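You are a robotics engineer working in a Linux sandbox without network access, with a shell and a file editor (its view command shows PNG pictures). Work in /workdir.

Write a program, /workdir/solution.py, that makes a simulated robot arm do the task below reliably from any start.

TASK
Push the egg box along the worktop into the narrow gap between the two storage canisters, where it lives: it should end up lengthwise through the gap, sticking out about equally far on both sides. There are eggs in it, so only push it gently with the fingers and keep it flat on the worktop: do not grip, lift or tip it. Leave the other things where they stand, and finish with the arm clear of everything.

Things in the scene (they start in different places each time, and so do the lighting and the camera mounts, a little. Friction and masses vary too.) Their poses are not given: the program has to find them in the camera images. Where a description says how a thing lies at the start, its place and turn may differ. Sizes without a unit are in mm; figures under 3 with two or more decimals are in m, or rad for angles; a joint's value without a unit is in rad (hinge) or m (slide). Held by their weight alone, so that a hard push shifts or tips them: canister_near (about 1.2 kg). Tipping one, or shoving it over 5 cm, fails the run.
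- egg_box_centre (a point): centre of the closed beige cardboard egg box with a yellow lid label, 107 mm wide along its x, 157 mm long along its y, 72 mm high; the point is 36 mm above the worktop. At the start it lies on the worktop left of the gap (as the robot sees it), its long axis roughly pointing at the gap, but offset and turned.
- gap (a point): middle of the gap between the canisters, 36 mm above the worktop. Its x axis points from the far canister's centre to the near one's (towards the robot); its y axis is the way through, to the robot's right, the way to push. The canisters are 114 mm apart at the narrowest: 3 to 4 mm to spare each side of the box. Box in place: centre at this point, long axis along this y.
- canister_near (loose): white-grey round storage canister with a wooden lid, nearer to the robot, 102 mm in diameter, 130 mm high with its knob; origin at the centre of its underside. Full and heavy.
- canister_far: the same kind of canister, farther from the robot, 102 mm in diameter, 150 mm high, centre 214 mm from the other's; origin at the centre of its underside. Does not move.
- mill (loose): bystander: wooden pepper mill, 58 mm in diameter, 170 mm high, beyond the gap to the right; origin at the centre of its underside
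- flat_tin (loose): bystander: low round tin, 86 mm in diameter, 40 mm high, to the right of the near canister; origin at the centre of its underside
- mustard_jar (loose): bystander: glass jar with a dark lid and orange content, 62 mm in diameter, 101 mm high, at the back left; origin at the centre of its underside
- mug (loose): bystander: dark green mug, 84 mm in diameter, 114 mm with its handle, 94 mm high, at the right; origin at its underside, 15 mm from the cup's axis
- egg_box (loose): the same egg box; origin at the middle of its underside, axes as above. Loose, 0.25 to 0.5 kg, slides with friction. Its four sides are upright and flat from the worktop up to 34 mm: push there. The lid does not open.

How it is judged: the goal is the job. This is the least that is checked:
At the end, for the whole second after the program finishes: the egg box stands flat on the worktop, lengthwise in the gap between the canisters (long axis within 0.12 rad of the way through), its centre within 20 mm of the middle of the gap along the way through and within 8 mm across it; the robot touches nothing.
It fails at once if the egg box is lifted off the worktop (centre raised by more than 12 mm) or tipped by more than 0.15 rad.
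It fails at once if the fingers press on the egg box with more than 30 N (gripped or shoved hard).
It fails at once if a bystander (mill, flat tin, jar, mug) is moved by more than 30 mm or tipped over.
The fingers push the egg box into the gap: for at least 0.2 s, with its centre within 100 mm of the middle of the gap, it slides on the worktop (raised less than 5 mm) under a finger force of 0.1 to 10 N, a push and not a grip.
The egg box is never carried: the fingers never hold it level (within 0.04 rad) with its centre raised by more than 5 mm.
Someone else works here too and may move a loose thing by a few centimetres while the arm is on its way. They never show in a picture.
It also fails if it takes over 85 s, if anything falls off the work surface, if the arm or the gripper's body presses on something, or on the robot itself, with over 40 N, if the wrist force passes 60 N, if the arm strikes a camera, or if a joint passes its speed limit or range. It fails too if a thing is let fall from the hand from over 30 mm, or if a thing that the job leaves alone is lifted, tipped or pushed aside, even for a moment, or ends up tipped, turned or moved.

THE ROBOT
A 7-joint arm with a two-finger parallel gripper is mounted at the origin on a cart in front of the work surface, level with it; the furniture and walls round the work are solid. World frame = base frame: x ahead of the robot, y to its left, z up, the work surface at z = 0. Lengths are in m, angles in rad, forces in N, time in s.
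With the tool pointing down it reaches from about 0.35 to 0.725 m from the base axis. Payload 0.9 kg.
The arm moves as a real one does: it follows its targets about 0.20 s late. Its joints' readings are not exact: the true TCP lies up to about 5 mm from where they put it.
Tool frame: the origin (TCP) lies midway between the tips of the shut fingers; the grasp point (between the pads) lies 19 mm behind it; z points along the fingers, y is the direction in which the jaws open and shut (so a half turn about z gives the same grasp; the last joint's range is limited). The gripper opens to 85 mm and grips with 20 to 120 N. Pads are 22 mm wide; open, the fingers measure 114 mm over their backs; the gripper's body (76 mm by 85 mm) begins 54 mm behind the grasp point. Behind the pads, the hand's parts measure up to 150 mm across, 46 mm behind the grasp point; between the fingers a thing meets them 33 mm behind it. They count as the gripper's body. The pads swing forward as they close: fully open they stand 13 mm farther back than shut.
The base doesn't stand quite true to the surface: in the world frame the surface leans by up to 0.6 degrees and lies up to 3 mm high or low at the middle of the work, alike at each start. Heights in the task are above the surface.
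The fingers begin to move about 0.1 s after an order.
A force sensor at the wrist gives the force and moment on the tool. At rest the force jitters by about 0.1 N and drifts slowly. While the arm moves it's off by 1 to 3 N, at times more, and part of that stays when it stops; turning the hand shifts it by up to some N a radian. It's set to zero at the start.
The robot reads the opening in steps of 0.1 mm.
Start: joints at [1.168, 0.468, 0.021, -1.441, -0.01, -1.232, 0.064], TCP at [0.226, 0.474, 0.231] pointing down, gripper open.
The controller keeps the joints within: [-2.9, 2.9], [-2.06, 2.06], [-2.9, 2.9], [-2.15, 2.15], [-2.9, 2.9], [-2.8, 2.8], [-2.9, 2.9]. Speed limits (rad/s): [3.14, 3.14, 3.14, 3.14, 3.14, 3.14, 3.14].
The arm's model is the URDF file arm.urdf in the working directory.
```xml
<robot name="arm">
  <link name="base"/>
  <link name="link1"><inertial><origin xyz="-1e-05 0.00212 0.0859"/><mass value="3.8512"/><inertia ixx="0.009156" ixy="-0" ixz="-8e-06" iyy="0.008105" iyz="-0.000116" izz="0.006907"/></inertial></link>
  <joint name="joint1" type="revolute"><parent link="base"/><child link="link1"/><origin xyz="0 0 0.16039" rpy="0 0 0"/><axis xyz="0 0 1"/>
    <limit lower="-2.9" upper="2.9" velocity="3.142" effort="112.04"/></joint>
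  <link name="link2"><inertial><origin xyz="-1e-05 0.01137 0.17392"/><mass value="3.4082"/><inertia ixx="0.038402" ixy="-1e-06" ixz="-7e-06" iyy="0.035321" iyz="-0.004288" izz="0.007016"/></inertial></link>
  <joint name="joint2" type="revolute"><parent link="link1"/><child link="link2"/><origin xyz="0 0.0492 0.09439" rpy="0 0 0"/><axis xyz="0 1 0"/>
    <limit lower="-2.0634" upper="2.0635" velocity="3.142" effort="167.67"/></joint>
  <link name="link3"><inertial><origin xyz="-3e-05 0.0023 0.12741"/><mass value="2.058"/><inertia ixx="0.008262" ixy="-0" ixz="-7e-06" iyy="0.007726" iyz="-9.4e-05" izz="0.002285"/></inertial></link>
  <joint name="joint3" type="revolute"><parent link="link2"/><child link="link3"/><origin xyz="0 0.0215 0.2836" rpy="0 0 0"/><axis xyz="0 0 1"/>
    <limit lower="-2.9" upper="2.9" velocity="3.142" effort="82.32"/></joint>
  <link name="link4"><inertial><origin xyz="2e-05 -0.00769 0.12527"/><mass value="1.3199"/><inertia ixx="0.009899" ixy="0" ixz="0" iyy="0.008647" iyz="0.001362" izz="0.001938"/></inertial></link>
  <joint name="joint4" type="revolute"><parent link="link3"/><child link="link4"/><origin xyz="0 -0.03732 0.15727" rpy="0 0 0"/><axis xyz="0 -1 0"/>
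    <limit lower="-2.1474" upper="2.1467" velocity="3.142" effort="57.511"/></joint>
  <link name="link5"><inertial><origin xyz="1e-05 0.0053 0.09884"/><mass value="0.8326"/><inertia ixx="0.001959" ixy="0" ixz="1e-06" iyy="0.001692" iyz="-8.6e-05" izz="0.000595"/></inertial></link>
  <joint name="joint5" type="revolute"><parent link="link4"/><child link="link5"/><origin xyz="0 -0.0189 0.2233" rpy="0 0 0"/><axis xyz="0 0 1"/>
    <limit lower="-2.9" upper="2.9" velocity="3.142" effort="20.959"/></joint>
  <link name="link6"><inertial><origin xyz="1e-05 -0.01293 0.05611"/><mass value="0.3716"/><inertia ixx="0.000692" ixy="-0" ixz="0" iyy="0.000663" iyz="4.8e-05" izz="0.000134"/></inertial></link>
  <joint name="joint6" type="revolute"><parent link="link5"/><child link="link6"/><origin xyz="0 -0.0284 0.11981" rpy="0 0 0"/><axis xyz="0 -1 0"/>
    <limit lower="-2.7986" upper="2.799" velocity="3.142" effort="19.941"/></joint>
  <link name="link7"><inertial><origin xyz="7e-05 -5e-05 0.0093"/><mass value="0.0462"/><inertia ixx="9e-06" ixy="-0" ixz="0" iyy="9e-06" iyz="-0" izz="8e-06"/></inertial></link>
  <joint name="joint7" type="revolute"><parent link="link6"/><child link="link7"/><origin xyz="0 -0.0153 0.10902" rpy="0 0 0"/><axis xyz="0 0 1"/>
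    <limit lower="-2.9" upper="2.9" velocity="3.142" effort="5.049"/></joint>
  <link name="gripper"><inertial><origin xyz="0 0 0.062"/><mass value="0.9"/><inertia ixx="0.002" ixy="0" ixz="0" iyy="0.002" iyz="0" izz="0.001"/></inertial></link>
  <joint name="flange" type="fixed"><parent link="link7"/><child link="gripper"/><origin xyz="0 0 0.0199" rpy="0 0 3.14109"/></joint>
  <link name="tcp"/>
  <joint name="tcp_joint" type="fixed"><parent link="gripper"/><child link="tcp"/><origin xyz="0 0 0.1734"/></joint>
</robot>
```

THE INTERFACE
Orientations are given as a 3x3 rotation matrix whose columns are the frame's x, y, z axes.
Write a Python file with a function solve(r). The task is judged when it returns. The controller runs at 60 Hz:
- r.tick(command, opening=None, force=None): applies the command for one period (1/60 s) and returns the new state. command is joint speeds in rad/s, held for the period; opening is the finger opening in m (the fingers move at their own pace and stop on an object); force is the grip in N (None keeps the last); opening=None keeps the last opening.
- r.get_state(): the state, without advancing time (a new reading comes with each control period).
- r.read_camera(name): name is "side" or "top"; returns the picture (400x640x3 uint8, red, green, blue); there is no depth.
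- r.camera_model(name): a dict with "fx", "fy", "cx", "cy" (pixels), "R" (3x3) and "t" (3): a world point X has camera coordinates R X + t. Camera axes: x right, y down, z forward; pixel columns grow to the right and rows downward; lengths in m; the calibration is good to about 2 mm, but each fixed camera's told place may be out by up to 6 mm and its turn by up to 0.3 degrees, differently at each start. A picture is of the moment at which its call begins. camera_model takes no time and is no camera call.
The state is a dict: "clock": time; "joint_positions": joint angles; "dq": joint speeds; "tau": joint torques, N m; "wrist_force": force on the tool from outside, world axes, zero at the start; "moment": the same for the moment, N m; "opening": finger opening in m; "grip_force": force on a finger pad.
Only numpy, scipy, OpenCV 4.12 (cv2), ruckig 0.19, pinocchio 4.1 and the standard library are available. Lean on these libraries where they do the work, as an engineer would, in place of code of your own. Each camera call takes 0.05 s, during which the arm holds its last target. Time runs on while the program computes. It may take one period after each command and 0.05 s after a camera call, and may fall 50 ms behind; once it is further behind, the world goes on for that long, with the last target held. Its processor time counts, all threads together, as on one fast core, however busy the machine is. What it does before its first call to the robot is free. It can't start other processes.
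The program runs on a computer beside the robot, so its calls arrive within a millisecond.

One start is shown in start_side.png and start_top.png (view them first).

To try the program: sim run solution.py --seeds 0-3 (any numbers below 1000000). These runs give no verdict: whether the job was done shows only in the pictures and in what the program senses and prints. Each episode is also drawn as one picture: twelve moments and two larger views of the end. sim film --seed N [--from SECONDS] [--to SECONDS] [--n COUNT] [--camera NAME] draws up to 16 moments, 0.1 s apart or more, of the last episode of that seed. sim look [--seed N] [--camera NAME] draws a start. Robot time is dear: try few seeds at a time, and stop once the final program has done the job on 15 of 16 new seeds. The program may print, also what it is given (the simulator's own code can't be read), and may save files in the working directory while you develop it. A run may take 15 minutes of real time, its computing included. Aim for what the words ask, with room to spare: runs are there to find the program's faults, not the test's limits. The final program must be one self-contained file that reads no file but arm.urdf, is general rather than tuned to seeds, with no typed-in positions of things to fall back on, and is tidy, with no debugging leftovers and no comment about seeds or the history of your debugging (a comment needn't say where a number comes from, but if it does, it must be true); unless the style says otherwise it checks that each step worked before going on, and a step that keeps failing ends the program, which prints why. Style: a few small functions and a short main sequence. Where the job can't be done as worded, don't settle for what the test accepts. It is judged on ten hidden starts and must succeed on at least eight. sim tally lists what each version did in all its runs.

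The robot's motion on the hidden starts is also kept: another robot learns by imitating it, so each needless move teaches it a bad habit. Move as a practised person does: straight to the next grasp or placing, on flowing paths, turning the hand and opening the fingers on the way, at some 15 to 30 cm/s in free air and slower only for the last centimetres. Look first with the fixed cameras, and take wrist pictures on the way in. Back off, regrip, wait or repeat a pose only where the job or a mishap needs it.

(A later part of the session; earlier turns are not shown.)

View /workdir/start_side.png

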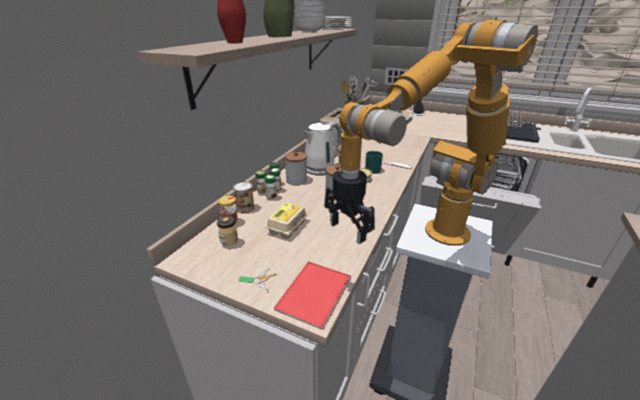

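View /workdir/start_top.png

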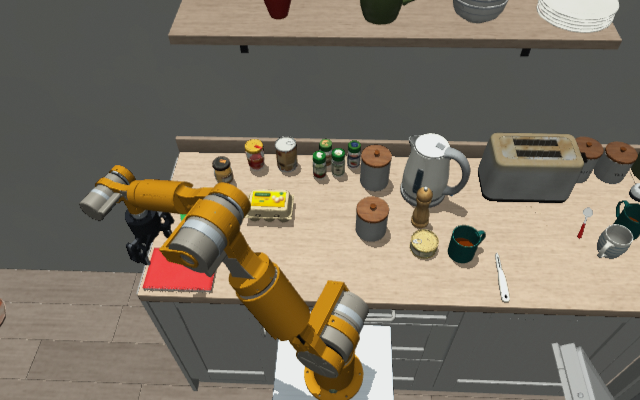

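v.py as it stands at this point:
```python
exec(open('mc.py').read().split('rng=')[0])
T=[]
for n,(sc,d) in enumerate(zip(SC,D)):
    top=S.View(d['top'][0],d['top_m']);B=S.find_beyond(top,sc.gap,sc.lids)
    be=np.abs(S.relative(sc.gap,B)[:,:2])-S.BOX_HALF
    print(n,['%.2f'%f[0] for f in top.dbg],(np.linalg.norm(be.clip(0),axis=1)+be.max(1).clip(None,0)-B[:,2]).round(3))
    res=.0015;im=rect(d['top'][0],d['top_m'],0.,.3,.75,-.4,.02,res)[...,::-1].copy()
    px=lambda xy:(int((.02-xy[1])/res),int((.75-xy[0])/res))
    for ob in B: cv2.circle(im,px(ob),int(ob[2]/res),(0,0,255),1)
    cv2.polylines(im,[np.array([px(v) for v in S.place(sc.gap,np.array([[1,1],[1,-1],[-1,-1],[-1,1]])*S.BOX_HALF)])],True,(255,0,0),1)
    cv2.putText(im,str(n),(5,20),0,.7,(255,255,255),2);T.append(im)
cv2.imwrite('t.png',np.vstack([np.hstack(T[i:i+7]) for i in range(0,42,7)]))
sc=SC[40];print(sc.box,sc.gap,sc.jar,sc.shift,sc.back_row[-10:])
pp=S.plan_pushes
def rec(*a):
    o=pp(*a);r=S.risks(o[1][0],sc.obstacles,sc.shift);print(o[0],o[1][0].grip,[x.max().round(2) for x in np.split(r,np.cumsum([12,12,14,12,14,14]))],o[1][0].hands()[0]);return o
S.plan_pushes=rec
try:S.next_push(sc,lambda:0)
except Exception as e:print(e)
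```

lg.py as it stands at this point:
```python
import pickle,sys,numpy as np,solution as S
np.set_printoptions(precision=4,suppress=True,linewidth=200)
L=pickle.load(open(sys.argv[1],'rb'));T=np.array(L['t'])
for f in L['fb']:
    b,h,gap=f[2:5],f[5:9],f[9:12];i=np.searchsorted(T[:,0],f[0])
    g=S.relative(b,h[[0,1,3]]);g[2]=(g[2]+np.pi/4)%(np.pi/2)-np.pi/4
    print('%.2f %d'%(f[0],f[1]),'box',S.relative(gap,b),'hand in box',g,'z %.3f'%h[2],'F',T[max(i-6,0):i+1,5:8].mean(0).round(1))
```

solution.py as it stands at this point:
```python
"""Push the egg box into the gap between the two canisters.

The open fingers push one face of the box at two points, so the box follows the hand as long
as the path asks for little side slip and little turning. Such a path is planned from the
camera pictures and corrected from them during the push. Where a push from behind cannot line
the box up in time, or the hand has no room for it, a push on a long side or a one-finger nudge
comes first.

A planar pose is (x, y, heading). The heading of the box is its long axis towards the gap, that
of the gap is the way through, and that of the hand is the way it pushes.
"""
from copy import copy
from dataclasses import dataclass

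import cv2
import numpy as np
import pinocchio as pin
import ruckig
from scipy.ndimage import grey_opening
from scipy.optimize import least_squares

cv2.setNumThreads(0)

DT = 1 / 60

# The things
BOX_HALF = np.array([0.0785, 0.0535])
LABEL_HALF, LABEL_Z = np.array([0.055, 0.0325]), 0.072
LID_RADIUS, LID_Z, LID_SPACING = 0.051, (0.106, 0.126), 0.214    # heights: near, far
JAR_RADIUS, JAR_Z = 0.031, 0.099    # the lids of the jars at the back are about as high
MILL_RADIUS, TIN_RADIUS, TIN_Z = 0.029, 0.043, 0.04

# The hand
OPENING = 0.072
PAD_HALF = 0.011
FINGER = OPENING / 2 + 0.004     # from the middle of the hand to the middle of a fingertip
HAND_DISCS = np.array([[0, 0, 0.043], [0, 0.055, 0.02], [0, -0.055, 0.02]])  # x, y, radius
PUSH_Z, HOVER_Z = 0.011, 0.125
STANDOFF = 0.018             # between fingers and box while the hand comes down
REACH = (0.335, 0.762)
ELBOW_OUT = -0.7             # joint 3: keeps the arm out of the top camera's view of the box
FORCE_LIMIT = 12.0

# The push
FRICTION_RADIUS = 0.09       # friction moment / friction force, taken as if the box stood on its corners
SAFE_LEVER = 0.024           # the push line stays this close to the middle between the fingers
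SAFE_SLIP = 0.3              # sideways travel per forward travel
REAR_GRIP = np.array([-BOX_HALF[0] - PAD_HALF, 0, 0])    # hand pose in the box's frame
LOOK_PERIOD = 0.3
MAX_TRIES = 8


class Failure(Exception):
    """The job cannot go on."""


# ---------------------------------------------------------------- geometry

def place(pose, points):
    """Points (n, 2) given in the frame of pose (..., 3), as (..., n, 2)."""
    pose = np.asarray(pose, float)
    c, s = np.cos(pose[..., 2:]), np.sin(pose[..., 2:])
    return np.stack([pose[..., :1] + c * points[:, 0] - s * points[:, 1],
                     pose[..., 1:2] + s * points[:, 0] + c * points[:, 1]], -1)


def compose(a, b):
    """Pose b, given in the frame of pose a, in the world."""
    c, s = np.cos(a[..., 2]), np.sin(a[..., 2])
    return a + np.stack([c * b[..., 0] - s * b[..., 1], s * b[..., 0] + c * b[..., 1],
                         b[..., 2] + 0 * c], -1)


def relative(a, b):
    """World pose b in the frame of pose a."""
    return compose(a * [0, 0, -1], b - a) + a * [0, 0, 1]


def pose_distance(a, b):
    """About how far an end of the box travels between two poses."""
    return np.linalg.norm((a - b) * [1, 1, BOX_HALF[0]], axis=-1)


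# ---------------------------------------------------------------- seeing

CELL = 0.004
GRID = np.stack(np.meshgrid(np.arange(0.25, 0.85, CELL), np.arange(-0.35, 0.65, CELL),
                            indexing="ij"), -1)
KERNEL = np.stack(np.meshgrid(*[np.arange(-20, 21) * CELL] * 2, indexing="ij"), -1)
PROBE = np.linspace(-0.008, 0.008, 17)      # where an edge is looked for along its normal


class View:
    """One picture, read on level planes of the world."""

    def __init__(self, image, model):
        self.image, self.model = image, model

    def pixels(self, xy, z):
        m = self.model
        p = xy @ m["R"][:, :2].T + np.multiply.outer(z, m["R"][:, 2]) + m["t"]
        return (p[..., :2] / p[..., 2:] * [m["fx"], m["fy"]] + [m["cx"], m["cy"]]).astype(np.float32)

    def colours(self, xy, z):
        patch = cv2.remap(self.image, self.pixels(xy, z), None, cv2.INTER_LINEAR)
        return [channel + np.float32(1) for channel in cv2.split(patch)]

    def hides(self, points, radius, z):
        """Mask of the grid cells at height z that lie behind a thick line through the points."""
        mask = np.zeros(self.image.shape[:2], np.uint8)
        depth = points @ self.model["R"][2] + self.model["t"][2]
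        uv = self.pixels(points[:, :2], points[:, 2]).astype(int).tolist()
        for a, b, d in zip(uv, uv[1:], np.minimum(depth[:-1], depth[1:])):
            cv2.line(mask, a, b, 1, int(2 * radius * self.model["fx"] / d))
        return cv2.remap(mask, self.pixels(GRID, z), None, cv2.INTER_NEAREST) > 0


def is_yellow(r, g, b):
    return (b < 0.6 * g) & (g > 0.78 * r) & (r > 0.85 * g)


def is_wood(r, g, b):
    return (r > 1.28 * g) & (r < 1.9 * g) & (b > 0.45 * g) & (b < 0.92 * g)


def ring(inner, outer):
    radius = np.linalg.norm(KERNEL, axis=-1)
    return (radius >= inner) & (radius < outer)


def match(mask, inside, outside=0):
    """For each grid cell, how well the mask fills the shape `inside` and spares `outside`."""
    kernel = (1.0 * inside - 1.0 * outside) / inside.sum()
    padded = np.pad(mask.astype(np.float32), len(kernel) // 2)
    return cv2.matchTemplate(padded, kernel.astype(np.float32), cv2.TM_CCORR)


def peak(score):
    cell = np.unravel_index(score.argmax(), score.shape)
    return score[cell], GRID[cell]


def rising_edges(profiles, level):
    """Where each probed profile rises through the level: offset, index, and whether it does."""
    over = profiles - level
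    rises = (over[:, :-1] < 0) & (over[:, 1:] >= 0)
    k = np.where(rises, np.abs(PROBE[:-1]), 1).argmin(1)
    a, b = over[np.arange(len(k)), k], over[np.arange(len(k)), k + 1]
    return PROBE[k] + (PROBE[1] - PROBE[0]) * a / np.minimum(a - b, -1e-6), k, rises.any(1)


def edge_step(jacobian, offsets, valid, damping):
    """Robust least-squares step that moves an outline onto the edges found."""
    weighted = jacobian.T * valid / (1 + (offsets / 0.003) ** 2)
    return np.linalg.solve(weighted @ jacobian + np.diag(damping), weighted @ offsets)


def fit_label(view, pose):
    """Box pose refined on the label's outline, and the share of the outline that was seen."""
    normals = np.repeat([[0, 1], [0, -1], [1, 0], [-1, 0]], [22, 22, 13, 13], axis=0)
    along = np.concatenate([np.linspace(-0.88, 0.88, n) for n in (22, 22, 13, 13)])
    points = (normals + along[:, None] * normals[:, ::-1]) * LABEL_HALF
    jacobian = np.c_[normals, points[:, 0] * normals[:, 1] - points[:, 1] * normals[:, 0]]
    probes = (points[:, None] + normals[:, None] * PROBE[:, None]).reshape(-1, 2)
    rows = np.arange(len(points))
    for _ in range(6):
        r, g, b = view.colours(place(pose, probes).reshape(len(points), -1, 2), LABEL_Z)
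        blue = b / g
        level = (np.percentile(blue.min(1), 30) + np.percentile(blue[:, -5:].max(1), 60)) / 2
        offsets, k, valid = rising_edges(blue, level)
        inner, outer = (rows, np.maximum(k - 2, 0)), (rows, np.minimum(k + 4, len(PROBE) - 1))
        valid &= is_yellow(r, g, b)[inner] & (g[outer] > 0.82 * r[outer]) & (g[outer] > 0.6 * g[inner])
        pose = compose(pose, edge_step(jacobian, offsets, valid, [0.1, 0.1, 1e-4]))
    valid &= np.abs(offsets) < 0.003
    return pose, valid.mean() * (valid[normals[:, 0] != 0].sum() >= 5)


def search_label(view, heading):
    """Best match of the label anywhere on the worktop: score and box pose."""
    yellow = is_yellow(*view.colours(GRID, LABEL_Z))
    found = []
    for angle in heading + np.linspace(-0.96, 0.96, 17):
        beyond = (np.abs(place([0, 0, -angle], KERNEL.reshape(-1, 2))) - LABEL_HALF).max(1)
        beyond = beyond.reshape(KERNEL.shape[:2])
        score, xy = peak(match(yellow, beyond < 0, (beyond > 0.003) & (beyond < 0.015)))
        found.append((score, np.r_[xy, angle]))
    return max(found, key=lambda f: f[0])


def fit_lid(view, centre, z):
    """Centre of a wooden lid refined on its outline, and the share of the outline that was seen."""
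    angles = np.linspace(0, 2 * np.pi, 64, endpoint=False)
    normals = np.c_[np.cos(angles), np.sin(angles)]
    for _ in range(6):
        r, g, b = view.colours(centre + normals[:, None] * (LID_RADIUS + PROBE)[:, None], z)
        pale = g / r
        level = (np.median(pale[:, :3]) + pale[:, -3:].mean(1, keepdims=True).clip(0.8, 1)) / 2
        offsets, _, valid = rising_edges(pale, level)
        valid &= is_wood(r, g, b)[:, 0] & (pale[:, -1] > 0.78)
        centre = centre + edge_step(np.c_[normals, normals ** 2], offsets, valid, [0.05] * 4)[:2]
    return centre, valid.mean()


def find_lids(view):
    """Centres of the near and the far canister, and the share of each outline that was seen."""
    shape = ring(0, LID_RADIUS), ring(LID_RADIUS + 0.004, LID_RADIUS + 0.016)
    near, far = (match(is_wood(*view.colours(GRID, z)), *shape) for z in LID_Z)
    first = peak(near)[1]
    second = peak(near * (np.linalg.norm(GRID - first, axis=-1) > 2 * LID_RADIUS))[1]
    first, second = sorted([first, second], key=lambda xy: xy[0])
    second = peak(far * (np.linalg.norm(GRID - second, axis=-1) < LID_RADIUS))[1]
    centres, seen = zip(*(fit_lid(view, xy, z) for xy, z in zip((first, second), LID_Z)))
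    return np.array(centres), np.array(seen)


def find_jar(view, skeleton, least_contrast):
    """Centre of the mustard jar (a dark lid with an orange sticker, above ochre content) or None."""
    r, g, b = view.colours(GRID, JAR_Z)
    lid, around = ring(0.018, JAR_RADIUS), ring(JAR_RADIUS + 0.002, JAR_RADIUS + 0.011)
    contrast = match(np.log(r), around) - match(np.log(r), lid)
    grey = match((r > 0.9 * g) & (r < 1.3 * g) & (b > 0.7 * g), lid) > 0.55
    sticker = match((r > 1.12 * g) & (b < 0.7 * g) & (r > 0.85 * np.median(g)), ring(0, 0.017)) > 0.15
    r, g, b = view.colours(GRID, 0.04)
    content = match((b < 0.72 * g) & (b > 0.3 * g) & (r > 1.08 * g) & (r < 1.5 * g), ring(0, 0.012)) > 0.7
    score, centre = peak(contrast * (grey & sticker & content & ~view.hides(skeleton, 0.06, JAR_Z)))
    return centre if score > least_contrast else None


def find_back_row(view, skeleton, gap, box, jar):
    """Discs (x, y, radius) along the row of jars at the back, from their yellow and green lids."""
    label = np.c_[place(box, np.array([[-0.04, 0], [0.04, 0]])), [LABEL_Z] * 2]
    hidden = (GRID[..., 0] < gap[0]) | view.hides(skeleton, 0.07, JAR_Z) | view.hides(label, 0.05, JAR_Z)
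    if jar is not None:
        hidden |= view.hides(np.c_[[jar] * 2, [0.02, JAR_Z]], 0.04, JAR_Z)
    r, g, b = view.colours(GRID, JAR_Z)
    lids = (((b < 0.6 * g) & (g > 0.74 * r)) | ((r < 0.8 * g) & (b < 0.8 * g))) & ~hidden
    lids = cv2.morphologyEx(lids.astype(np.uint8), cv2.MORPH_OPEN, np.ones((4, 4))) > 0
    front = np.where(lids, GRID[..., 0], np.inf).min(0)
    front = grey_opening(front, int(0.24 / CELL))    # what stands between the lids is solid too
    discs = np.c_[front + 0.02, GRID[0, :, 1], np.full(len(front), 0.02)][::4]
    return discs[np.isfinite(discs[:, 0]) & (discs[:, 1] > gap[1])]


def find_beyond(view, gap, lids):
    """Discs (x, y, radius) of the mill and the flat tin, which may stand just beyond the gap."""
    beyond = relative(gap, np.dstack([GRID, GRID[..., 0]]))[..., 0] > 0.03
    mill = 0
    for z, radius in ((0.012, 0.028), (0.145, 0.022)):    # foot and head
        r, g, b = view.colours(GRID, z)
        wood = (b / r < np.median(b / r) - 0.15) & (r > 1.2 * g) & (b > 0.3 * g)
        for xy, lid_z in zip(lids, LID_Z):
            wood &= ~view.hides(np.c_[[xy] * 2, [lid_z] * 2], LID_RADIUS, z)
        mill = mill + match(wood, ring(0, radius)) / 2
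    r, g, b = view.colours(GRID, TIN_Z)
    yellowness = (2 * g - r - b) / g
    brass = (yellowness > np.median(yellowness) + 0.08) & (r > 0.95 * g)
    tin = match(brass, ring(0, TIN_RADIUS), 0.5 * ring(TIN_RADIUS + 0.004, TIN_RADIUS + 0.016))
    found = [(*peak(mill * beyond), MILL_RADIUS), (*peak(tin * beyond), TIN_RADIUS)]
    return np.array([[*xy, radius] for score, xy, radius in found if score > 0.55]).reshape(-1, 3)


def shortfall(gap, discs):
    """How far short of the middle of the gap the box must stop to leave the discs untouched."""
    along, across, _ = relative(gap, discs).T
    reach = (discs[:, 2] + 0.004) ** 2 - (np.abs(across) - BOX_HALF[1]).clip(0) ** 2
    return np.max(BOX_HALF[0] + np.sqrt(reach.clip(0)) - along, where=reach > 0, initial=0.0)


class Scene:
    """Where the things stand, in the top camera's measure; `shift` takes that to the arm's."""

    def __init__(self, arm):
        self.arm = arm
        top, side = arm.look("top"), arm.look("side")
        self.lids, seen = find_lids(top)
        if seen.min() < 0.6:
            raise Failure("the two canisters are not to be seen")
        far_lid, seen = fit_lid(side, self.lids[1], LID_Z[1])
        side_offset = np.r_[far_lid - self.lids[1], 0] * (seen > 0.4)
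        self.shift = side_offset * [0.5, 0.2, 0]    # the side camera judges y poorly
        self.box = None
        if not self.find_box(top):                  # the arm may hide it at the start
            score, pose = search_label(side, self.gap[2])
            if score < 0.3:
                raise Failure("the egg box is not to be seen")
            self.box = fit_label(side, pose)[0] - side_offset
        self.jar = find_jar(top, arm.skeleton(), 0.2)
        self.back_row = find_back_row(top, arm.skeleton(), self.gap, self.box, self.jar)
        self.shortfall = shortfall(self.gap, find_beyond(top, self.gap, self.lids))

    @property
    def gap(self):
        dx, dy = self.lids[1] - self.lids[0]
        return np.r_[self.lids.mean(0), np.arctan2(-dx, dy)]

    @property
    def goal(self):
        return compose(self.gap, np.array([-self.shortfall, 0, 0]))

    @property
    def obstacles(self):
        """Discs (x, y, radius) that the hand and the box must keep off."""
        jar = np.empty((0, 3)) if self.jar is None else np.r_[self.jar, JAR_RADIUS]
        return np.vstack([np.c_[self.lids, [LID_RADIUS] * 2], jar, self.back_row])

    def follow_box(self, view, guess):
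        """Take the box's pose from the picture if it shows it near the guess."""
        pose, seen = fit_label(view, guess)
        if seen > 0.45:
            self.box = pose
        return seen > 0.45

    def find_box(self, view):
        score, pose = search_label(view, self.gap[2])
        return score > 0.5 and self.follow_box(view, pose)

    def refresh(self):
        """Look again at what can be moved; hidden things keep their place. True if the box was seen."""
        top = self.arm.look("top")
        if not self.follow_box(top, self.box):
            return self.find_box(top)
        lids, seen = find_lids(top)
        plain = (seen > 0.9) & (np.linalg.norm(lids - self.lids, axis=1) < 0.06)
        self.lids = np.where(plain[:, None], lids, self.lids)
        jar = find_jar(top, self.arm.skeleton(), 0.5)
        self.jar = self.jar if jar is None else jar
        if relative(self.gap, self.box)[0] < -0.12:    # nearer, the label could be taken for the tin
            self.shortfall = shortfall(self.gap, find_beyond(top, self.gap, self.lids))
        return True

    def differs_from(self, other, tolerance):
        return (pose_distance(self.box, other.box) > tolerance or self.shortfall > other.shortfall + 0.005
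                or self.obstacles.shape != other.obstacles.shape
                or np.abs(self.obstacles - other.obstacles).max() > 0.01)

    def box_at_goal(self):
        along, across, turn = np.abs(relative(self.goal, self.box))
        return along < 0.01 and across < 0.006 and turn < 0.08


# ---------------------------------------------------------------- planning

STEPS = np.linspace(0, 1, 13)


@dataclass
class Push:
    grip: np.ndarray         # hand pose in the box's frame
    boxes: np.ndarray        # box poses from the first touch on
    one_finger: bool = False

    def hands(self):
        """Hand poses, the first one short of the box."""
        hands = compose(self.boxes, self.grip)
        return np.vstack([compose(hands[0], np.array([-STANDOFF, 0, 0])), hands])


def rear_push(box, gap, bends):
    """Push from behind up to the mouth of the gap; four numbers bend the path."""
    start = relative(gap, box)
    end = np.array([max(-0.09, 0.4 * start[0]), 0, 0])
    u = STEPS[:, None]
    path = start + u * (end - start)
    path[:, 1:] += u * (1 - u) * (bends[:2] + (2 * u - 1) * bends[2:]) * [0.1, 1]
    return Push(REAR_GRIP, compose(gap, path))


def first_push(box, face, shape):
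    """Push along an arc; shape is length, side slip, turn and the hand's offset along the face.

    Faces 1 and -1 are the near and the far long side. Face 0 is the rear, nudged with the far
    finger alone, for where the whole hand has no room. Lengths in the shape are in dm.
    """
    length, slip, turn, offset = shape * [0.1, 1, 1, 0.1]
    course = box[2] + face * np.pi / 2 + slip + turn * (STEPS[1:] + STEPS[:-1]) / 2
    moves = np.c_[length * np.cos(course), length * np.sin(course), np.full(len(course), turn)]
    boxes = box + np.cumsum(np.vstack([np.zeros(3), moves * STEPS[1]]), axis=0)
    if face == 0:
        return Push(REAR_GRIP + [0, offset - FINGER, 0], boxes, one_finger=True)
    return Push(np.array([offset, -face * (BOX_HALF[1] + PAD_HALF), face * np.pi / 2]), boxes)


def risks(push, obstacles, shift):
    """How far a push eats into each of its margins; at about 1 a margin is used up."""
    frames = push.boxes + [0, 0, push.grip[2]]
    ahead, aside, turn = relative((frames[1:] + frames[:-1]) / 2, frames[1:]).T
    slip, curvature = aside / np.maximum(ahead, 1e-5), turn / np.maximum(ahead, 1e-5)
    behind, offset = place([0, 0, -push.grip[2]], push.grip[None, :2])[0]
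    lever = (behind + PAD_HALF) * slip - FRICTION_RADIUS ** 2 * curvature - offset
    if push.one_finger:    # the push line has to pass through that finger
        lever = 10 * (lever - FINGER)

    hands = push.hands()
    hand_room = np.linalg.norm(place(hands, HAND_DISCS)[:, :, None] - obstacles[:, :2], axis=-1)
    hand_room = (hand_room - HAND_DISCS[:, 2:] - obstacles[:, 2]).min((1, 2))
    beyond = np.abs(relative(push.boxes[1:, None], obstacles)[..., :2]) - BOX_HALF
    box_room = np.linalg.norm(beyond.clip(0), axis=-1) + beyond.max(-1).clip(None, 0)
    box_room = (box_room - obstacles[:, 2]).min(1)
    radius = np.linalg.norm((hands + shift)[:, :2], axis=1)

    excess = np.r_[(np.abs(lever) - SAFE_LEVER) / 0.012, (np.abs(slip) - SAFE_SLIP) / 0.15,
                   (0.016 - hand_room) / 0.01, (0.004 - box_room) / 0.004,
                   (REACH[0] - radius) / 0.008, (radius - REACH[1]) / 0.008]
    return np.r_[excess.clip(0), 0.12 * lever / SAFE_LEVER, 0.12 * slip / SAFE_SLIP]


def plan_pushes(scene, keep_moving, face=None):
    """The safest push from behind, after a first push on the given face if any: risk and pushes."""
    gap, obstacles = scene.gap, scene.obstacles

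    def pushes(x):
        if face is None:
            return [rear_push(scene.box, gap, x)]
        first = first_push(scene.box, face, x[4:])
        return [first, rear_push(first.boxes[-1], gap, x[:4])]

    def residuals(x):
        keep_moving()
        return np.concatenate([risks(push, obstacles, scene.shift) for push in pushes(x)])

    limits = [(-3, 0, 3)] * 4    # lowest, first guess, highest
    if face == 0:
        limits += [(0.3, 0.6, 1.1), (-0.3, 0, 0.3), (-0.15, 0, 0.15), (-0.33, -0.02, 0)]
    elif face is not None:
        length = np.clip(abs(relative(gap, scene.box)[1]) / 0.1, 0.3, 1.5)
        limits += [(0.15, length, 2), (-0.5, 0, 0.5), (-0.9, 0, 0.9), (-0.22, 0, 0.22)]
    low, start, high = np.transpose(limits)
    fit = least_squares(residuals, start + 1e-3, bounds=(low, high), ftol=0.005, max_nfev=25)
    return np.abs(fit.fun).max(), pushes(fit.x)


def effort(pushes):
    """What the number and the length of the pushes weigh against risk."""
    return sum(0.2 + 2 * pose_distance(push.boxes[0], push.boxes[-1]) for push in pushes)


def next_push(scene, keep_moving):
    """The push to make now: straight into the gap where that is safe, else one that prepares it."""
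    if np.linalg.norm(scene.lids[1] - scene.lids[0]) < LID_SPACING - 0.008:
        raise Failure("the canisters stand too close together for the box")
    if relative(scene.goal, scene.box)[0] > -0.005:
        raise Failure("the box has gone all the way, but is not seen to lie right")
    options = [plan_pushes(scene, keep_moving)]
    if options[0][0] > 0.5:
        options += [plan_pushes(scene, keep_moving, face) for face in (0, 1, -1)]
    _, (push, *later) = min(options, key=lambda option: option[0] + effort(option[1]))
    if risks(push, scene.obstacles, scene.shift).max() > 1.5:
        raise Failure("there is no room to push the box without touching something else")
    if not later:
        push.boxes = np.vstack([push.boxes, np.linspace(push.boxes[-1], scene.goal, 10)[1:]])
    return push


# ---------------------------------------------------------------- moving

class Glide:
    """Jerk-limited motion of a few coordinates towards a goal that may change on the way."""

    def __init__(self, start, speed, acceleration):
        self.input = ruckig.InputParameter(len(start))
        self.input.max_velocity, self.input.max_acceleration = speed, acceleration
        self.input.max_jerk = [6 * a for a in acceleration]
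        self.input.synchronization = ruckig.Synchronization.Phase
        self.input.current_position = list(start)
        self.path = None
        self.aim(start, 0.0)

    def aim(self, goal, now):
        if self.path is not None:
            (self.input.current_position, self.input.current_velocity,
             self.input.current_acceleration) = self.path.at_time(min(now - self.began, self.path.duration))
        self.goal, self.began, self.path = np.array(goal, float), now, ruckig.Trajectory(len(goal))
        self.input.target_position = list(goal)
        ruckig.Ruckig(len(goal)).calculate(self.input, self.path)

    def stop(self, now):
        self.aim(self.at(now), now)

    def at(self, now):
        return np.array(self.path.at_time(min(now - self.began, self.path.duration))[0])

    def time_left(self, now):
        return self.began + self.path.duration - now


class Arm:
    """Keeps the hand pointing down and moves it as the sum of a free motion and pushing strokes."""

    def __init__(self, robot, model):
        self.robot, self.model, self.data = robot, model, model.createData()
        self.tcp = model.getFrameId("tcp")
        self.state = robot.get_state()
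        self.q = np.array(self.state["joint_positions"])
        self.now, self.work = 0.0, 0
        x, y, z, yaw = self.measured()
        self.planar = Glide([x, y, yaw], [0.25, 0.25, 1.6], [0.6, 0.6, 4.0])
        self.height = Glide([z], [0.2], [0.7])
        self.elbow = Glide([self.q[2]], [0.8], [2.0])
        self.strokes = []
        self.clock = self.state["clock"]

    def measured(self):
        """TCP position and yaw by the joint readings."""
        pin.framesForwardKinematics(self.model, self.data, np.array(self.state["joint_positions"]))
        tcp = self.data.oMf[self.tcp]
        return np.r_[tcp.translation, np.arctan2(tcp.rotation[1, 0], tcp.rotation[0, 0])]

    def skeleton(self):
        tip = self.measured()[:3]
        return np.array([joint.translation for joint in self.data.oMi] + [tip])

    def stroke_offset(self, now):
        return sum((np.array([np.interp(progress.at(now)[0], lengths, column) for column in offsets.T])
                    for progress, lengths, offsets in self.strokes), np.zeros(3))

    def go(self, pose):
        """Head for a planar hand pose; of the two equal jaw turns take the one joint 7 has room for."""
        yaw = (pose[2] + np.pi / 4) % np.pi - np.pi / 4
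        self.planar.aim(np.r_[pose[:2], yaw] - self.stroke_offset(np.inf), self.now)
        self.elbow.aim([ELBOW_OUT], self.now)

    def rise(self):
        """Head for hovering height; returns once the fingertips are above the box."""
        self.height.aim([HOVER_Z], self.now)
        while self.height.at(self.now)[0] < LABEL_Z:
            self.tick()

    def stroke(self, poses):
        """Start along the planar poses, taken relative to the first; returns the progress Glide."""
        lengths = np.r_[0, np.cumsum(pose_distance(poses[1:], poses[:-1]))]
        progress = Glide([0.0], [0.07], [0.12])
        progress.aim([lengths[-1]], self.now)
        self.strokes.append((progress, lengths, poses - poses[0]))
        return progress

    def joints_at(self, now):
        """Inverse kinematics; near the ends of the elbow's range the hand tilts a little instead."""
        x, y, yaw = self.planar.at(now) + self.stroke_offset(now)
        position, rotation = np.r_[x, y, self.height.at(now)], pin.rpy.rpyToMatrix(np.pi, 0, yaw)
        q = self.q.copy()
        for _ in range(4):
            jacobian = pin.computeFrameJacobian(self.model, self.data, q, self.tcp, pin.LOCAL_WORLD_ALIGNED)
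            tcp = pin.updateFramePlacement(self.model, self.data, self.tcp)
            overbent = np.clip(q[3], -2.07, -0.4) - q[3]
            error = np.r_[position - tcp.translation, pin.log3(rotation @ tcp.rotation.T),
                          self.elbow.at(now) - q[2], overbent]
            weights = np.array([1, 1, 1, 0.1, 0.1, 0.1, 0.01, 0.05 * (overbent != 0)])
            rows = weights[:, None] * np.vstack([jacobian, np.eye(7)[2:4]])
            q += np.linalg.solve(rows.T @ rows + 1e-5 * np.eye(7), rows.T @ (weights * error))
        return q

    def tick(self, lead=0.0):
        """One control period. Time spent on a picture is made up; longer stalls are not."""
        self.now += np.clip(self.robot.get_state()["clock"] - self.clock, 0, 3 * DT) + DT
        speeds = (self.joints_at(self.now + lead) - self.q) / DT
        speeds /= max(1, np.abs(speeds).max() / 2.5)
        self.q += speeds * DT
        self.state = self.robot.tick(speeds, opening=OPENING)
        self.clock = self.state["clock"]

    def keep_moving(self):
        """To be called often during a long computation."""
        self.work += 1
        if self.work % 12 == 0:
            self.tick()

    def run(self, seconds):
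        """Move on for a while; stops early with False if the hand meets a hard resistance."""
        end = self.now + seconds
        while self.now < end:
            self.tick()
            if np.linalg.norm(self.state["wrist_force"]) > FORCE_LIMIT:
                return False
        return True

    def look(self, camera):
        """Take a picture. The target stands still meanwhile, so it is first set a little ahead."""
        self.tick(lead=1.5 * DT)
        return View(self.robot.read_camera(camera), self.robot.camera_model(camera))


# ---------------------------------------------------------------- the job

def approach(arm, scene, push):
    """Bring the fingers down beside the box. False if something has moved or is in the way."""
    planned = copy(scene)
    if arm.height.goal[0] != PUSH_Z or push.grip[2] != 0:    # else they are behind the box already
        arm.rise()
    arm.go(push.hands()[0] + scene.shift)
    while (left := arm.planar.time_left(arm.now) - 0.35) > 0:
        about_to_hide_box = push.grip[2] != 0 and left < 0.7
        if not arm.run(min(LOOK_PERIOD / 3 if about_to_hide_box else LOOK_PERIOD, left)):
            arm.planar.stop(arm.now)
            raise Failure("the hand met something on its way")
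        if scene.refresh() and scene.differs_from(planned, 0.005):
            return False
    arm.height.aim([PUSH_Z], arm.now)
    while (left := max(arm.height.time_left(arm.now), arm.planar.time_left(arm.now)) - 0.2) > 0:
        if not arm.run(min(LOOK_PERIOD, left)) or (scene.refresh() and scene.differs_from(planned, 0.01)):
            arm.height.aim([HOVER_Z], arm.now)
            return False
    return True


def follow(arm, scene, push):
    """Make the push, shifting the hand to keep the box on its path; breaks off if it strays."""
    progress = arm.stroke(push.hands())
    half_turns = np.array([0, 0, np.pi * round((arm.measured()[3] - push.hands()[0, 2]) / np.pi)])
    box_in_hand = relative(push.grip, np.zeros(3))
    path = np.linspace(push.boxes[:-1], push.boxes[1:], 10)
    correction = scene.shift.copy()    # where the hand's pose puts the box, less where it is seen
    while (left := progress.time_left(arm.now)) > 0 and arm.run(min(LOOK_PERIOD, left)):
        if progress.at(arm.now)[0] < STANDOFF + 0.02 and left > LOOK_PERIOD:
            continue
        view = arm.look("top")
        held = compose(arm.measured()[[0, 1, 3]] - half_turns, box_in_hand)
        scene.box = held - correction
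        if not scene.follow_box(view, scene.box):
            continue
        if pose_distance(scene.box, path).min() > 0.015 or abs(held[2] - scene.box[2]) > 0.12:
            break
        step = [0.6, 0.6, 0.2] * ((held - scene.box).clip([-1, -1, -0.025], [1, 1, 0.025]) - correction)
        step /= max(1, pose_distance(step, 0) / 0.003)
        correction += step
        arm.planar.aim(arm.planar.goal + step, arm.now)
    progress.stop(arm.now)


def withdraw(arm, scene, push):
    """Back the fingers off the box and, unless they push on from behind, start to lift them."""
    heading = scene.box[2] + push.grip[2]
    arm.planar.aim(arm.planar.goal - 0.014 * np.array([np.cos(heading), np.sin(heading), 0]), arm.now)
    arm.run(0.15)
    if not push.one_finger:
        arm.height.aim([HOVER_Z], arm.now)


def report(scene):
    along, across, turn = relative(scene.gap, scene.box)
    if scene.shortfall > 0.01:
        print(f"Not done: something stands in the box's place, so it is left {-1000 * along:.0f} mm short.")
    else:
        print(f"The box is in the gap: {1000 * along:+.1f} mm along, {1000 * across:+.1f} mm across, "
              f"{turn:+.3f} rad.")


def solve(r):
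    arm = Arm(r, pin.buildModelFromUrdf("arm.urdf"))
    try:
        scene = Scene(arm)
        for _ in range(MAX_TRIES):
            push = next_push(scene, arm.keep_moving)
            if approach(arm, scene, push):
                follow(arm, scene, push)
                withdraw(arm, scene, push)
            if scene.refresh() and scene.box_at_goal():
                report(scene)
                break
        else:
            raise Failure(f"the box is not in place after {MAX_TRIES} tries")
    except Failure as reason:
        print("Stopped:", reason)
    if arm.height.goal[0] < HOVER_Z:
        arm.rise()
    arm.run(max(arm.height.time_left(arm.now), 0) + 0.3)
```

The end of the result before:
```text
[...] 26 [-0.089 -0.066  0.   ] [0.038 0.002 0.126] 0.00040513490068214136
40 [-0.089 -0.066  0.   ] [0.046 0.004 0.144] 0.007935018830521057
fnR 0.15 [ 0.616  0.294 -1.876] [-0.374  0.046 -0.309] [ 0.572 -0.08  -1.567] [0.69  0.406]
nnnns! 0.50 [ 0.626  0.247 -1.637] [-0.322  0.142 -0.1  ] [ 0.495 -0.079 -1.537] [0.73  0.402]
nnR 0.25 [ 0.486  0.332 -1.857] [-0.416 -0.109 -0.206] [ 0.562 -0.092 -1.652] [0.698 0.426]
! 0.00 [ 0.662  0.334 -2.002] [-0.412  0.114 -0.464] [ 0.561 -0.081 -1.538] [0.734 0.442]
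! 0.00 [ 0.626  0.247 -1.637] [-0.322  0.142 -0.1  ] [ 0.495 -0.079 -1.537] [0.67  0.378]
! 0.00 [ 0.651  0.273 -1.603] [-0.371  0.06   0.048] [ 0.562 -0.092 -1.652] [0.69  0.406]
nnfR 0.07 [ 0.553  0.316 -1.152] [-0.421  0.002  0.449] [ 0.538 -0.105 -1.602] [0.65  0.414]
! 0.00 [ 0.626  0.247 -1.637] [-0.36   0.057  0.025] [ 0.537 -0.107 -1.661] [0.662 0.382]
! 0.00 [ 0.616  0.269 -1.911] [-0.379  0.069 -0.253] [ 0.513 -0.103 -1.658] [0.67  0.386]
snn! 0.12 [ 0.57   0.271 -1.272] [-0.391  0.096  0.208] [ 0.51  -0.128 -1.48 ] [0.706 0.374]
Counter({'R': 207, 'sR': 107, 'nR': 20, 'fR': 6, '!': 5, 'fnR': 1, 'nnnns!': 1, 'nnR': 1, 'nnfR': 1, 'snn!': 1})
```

```bash
cd /workdir; python - <<'E'
s=open('solution.py').read()
a="    return np.r_[excess.clip(0), 0.12 * lever / SAFE_LEVER, 0.12 * slip / SAFE_SLIP]\n"
assert a in s
s=s.replace(a,"    strain = np.r_[lever / SAFE_LEVER, slip / SAFE_SLIP, 0.3 * curvature * push.one_finger]\n    return np.r_[excess.clip(0), 0.12 * strain]\n")
open('solution.py','w').write(s)
E
OMP_NUM_THREADS=1 python mc.py | tail -n +2; cat solution.py dbg_tail.py > dbg.py; sim run dbg.py --seeds 113,115,2 | grep -v drawn; sim tally | tail -1
```

```text
3 [-0.089 -0.04   0.   ] [ 0.034  0.    -0.   ] 0.0006294188366628289
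26 [-0.089 -0.042  0.   ] [0.03  0.    0.007] 0.008444484537037587
40 [-0.089 -0.065  0.   ] [0.051 0.009 0.091] 0.06397119750300294
fnnsR 0.15 [ 0.616  0.294 -1.876] [-0.374  0.046 -0.309] [ 0.572 -0.08  -1.567] [0.69  0.406]
nfR 0.11 [ 0.566  0.295 -1.255] [-0.372 -0.037  0.403] [ 0.571 -0.079 -1.658] [0.646 0.386]
nnnns! 0.50 [ 0.626  0.247 -1.637] [-0.322  0.142 -0.1  ] [ 0.495 -0.079 -1.537] [0.73  0.402]
nnR 0.25 [ 0.486  0.332 -1.857] [-0.416 -0.109 -0.206] [ 0.562 -0.092 -1.652] [0.698 0.426]
! 0.00 [ 0.662  0.334 -2.002] [-0.412  0.114 -0.464] [ 0.561 -0.081 -1.538] [0.734 0.442]
! 0.00 [ 0.626  0.247 -1.637] [-0.322  0.142 -0.1  ] [ 0.495 -0.079 -1.537] [0.67  0.378]
! 0.00 [ 0.651  0.273 -1.603] [-0.371  0.06   0.048] [ 0.562 -0.092 -1.652] [0.69  0.406]
nfR 0.07 [ 0.553  0.316 -1.152] [-0.421  0.002  0.449] [ 0.538 -0.105 -1.602] [0.65  0.414]
! 0.00 [ 0.626  0.247 -1.637] [-0.36   0.057  0.025] [ 0.537 -0.107 -1.661] [0.662 0.382]
! 0.00 [ 0.616  0.269 -1.911] [-0.379  0.069 -0.253] [ 0.513 -0.103 -1.658] [0.67  0.386]
snn! 0.12 [ 0.57   0.271 -1.272] [-0.391  0.096  0.208] [ 0.51  -0.128 -1.48 ] [0.706 0.374]
Counter({'R': 206, 'sR': 105, 'nR': 21, 'fR': 6, '!': 5, 'nfR': 2, 'fnnsR': 1, 'nnnns!': 1, 'nnR': 1, 'snn!': 1})
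seed 113: ran (15.45 s, 0.1 s of it while the program computed)
  peaks (forces smoothed over 0.04 s; joint_speed as a share of its limit): {'wrist_N': 1.21, 'joint_speed': 0.38}
  printed:
    plan 0.08-0.47 box [-0.4122  0.0893 -0.3454] grip [-0.0895 -0.0648  0.    ] end [-0.3614  0.0807 -0.2554] jar [0.734 0.442] sh [0.0015 0.0015]
     follow None 3.17-5.02 [-0.3621  0.0811 -0.2341]
    plan 5.20-5.32 box [-0.3614  0.0809 -0.231 ] grip [-0.0895  0.      0.    ] end [0. 0. 0.] jar [0.734 0.442] sh [0.0015 0.0015]
     follow None 5.98-12.47 [-0.0009 -0.0006 -0.002 ]
    The box is in the gap: -0.1 mm along, -0.5 mm across, -0.003 rad.
    min clearance [0.0041 0.0052]
    final [-0.0003 -0.0005  0.0002] lids moved [ 0.0001  0.     -0.0001  0.0001]
    logs/0.4514.pkl
seed 115: ran (10.32 s)
  peaks (forces smoothed over 0.04 s; joint_speed as a share of its limit): {'wrist_N': 1.24, 'joint_speed': 0.38}
  printed:
    plan 0.08-0.20 box [-0.2829  0.0146 -0.2761] grip [-0.0895  0.      0.    ] end [-0.0365 -0.      0.    ] jar [0.698 0.426] sh [0.0002 0.0019]
     follow None 2.60-7.32 [-0.0374 -0.0009 -0.0189]
    Not done: something stands in the box's place, so it is left 37 mm short.
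    min clearance [0.0029 0.0053]
    final [-0.0367 -0.0005 -0.0045] lids moved [ 0.0001  0.0002 -0.     -0.0001]
    logs/0.4529.pkl
seed 2: ran (14.8 s, 0.12 s of it while the program computed)
  peaks (forces smoothed over 0.04 s; joint_speed as a share of its limit): {'wrist_N': 1.28, 'joint_speed': 0.32}; upsets: ['egg_box was moved 19 mm at 2.3 s']
  printed:
    plan 0.08-0.52 box [-0.3295  0.066  -0.2248] grip [-0.0895 -0.04    0.    ] end [-0.2962  0.0585 -0.2251] jar [0.73  0.402] sh [-0.0036  0.0043]
     approach broke at 2.35 z 0.125 [ 0.0165 -0.0091  0.0003] [-0.  0. -0. -0.  0.  0.]
    plan 2.42-2.83 box [-0.3217  0.0831 -0.2215] grip [-0.0895 -0.0547  0.    ] end [-0.2867  0.0789 -0.1876] jar [0.73  0.402] sh [-0.0036  0.0043]
     follow None 3.68-5.25 [-0.2884  0.0803 -0.1704]
    plan 5.43-5.58 box [-0.2873  0.0799 -0.1654] grip [-0.0895  0.      0.    ] end [0. 0. 0.] jar [0.73  0.402] sh [-0.0036  0.0043]
     follow None 6.20-11.82 [-0.0013 -0.0005  0.0071]
    The box is in the gap: -0.6 mm along, -0.1 mm across, +0.004 rad.
    min clearance [0.0048 0.0057]
    final [-0.0001 -0.0002  0.0137] lids moved [-0.0002  0.0004  0.     -0.    ]
    logs/0.4433.pkl
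3 run
The program as it stands hasn't run.
```

```bash
cd /workdir; sim run solution.py --seeds 200-207 | grep -v -e drawn -e printed; sim tally | tail -2
```

```text
seed 200: ran (13.59 s, 0.21 s of it while the program computed)
  peaks (forces smoothed over 0.04 s; joint_speed as a share of its limit): {'wrist_N': 1.19, 'joint_speed': 0.36}
    The box is in the gap: -0.2 mm along, -0.0 mm across, +0.008 rad.
seed 201: ran (12.62 s, 0.05 s of it while the program computed)
  peaks (forces smoothed over 0.04 s; joint_speed as a share of its limit): {'wrist_N': 1.72, 'joint_speed': 0.58}
    The box is in the gap: -0.8 mm along, -0.3 mm across, +0.008 rad.
seed 202: ran (9.9 s)
  peaks (forces smoothed over 0.04 s; joint_speed as a share of its limit): {'wrist_N': 1.02, 'joint_speed': 0.45}
    The box is in the gap: -0.3 mm along, +0.2 mm across, -0.004 rad.
seed 203: ran (12.96 s, 0.34 s of it while the program computed)
  peaks (forces smoothed over 0.04 s; joint_speed as a share of its limit): {'wrist_N': 1.45, 'joint_speed': 0.32}; upsets: ['egg_box was moved 23 mm at 1.8 s']
    The box is in the gap: -0.6 mm along, -0.9 mm across, +0.010 rad.
seed 204: ran (9.1 s)
  peaks (forces smoothed over 0.04 s; joint_speed as a share of its limit): {'wrist_N': 1.24, 'joint_speed': 0.42}
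    The box is in the gap: -0.7 mm along, +0.1 mm across, +0.009 rad.
seed 205: ran (15.94 s, 0.14 s of it while the program computed)
  peaks (forces smoothed over 0.04 s; joint_speed as a share of its limit): {'wrist_N': 2.01, 'joint_speed': 0.46}; upsets: ['egg_box was moved 21 mm at 2.2 s']
    The box is in the gap: -0.6 mm along, -1.0 mm across, -0.003 rad.
seed 206: ran (13.22 s, 0.12 s of it while the program computed)
  peaks (forces smoothed over 0.04 s; joint_speed as a share of its limit): {'wrist_N': 5.43, 'joint_speed': 0.57}; upsets: ['egg_box was moved 22 mm at 1.8 s']
    Not done: something stands in the box's place, so it is left 15 mm short.
seed 207: ran (14.71 s, 0.11 s of it while the program computed)
  peaks (forces smoothed over 0.04 s; joint_speed as a share of its limit): {'wrist_N': 1.27, 'joint_speed': 0.49}; upsets: ['egg_box was moved 16 mm at 1.5 s']
    The box is in the gap: -0.8 mm along, +0.2 mm across, +0.002 rad.
8 run
version 7, dbg.py: 3 runs, on seeds 2,113,115; peak wrist force 1 N, highest fall 0 mm, largest shift of a thing to be left alone 0 mm
version 8, solution.py as it stands: 8 runs, on seeds 200-207; peak wrist force 5 N, highest fall 0 mm, largest shift of a thing to be left alone 0 mm
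```

```bash
cd /workdir; sim run dbg.py --seeds 206; cat > v.py <<'E'
exec(open('mc.py').read().split('print([')[0])
import time
sc=SC[0];d=D[0];v=S.View(d['top'][0],d['top_m']);sk=sc.arm.skeleton()
def t(n,f):
    t0=time.process_time();[f() for _ in range(10)];print(n,round((time.process_time()-t0)*100,1))
t('fit',lambda:S.fit_label(v,sc.box));t('lids',lambda:S.find_lids(v));t('jar',lambda:S.find_jar(v,sk,.5));t('bey',lambda:S.find_beyond(v,sc.gap,sc.lids));t('search',lambda:S.search_label(v,-1.57));t('pix',lambda:v.pixels(S.GRID,.1));t('ring',lambda:S.ring(0,.02));t('match',lambda:S.match(S.GRID[...,0]>.5,S.ring(0,.02)));t('ik',lambda:sc.arm.joints_at(0.))
E
OMP_NUM_THREADS=1 python v.py; f=$(ls -t logs/*|head -1); python lg.py $f; python - $f <<'E'
import pickle,sys,numpy as np
T=np.array(pickle.load(open(sys.argv[1],'rb'))['t']);F=np.linalg.norm(T[:,5:8],axis=1);i=F.argmax();print(T[i-8:i+8,:8].round(3))
E
cp $(ls -t pics/film*206.png|head -1) z.png
```

View /workdir/z.png

```text
seed 206: ran (13.37 s, 0.07 s of it while the program computed)
  peaks (forces smoothed over 0.04 s; joint_speed as a share of its limit): {'wrist_N': 5.34, 'joint_speed': 0.57}; upsets: ['egg_box was moved 22 mm at 1.7 s']
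  printed:
    plan 0.08-0.29 box [-0.3508 -0.0385  0.413 ] grip [-0.0895  0.      0.    ] end [-0.0145  0.      0.    ] jar [0.698 0.382] sh [ 0.0054 -0.0006]
     approach broke at 2.01 z 0.123 [-0.0079  0.022   0.0099] [-0.     -0.      0.      0.0001  0.      0.    ]
    plan 2.08-2.21 box [-0.3726 -0.0468  0.423 ] grip [-0.0895  0.      0.    ] end [-0.0145  0.      0.    ] jar [0.698 0.382] sh [ 0.0054 -0.0006]
     follow None 3.99-10.39 [-0.016  -0.0003 -0.0098]
    Not done: something stands in the box's place, so it is left 15 mm short.
    min clearance [0.0026 0.0041]
    final [-0.015  -0.0003 -0.0133] lids moved [ 0.0002  0.0002 -0.      0.0001]
    logs/0.4514.pkl
seed 206 drawn, picture: /workdir/pics/film_87_206.png
1 run
fit 3.3
lids 15.1
jar 12.9
bey 27.1
search 21.5
pix 1.9
ring 0.1
match 1.1
ik 0.3
0.08 0 box [-0.0882 -0.5669  1.5947] hand in box [ 0.2257  0.4736 -0.4447] z 0.231 F [-0.1  0.  -0.1]
0.61 1 box [-0.3524 -0.0392  0.435 ] hand in box [-0.3259 -0.1913  0.7272] z 0.230 F [-0.4  0.2  0.4]
0.93 1 box [-0.352  -0.0385  0.4224] hand in box [-0.2935 -0.1665 -0.712 ] z 0.190 F [-0.9  1.   0.3]
1.26 1 box [-0.352  -0.0385  0.4219] hand in box [-0.2308 -0.1124 -0.4778] z 0.136 F [-1.2  0.9 -0.1]
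1.59 1 box [-0.352  -0.0384  0.4225] hand in box [-0.1624 -0.048  -0.2281] z 0.127 F [ 0.6 -0.3  0. ]
1.68 1 box [-0.352  -0.0386  0.4227] hand in box [-0.1455 -0.0326 -0.1669] z 0.126 F [ 0.9 -0.4  0.3]
2.01 0 box [-0.352  -0.0385  0.4224] hand in box [-0.1079  0.0018 -0.0265] z 0.123 F [0.2 0.1 0.2]
2.01 1 box [-0.3726 -0.0468  0.4226] hand in box [-0.0857  0.001  -0.0268] z 0.123 F [0.2 0.1 0.2]
2.08 1 box [-0.3726 -0.0468  0.4231] hand in box [-0.0841  0.0021 -0.0186] z 0.118 F [ 0.1 -0.   0.2]
3.09 1 box [-0.3721 -0.0465  0.4164] hand in box [-0.0834  0.0039 -0.0034] z 0.087 F [ 0.4 -0.8 -0.3]
3.42 1 box [-0.3721 -0.0466  0.4165] hand in box [-0.1002  0.0051  0.0041] z 0.122 F [0.3 0.2 0.4]
3.76 1 box [-0.3721 -0.0465  0.4162] hand in box [-0.1058  0.0054  0.0079] z 0.088 F [-0.2  0.2  1. ]
3.99 1 box [-0.3721 -0.0466  0.4166] hand in box [-0.1056  0.0046  0.007 ] z 0.042 F [ 0.2  0.3 -0.2]
4.96 1 box [-0.3613 -0.0408  0.3982] hand in box [-0.09    0.0041 -0.0047] z 0.010 F [-0.1  1.1 -0.7]
5.29 1 box [-0.3441 -0.0313  0.332 ] hand in box [-0.0907  0.0045 -0.0023] z 0.012 F [ 0.2  0.7 -0.6]
5.62 1 box [-0.326  -0.0228  0.2761] hand in box [-0.0911  0.0049 -0.0061] z 0.013 F [-0.4  1.3  1.6]
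5.96 1 box [-0.3051 -0.0162  0.2183] hand in box [-0.0915  0.0049 -0.0049] z 0.012 F [-0.4  1.7  1.7]
6.29 1 box [-0.2842 -0.0099  0.1666] hand in box [-0.092   0.0049 -0.0034] z 0.012 F [-0.4  1.  -0.2]
6.62 1 box [-0.2621 -0.0057  0.1284] hand in box [-0.0921  0.0054 -0.0094] z 0.010 F [-0.2  1.2  1.4]
6.96 1 box [-0.2392 -0.0027  0.085 ] hand in box [-0.0923  0.0054 -0.0069] z 0.011 F [ 0.2  0.7 -0.5]
7.29 1 box [-0.2166  0.0001  0.0615] hand in box [-0.0925  0.006  -0.0138] z 0.012 F [-0.1  1.1 -0.4]
7.62 1 box [-0.1941  0.0011  0.0321] hand in box [-0.0926  0.0059 -0.01  ] z 0.012 F [ 0.2  0.9 -0.5]
7.96 1 box [-0.1712  0.0017  0.0099] hand in box [-0.0925  0.0055 -0.0059] z 0.012 F [ 0.2  0.8 -0.7]
8.28 1 box [-0.1491  0.0014 -0.0045] hand in box [-0.0925  0.0053 -0.0013] z 0.012 F [ 0.3  0.6 -1.1]
8.59 1 box [-0.1271  0.0011 -0.0018] hand in box [-0.0921  0.0059 -0.0073] z 0.012 F [ 0.3  0.7 -1.3]
8.91 1 box [-0.105   0.0003 -0.0058] hand in box [-0.0919  0.0055 -0.002 ] z 0.012 F [-0.   1.2 -0.6]
9.22 1 box [-0.0829 -0.0001  0.0013] hand in box [-0.0915  0.006  -0.0059] z 0.012 F [ 0.5  1.1 -0.5]
9.54 1 box [-0.0609 -0.0003 -0.0055] hand in box [-0.091   0.0056  0.0011] z 0.012 F [ 0.1  1.1 -0.5]
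9.86 1 box [-0.0387 -0.0007 -0.0154] hand in box [-0.0909  0.0053  0.0118] z 0.011 F [ 0.2  0.8 -0.9]
10.18 1 box [-0.0214 -0.0006 -0.0114] hand in box [-0.0907  0.0059  0.0102] z 0.012 F [-0.3  0.9 -0.6]
10.39 1 box [-0.016  -0.0003 -0.0098] hand in box [-0.0908  0.006   0.0103] z 0.011 F [-0.1  1.1 -0.6]
10.56 1 box [-0.0151 -0.0003 -0.0126] hand in box [-0.0906  0.0057  0.014 ] z 0.012 F [ 0.1  0.8 -0.8]
11.89 1 box [-0.0151 -0.0003 -0.0134] hand in box [-0.1054  0.0058  0.0193] z 0.125 F [0.1 0.  0. ]
[[ 2.458  0.499  0.349  0.056  1.96  -0.29  -0.117  0.101]
 [ 2.475  0.499  0.349  0.053  1.96   0.508 -0.04  -0.304]
 [ 2.492  0.499  0.349  0.051  1.96   0.492 -0.679 -0.155]
 [ 2.508  0.499  0.349  0.049  1.96   0.321 -0.042 -0.06 ]
 [ 2.525  0.499  0.349  0.047  1.96   0.4    0.018 -0.021]
 [ 2.542  0.499  0.349  0.045  1.96   0.154  0.138  0.081]
 [ 2.558  0.499  0.349  0.044  1.96   0.611  0.838 -0.522]
 [ 2.575  0.499  0.349  0.042  1.96  -0.564  1.297  3.11 ]
 [ 2.592  0.499  0.349  0.041  1.96  -1.608  2.44   7.331]
 [ 2.608  0.5    0.349  0.041  1.96  -1.305  2.761  6.492]
 [ 2.625  0.5    0.349  0.04   1.96  -1.425  1.564  5.828]
 [ 2.642  0.5    0.349  0.04   1.96  -1.231  1.673  5.419]
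 [ 2.658  0.5    0.349  0.04   1.96  -1.555  1.546  5.341]
 [ 2.675  0.5    0.349  0.04   1.96  -1.423  1.354  5.458]
 [ 2.692  0.5    0.349  0.04   1.96  -1.174  1.17   4.974]
 [ 2.708  0.5    0.349  0.04   1.96  -1.316  1.315  4.721]]
```

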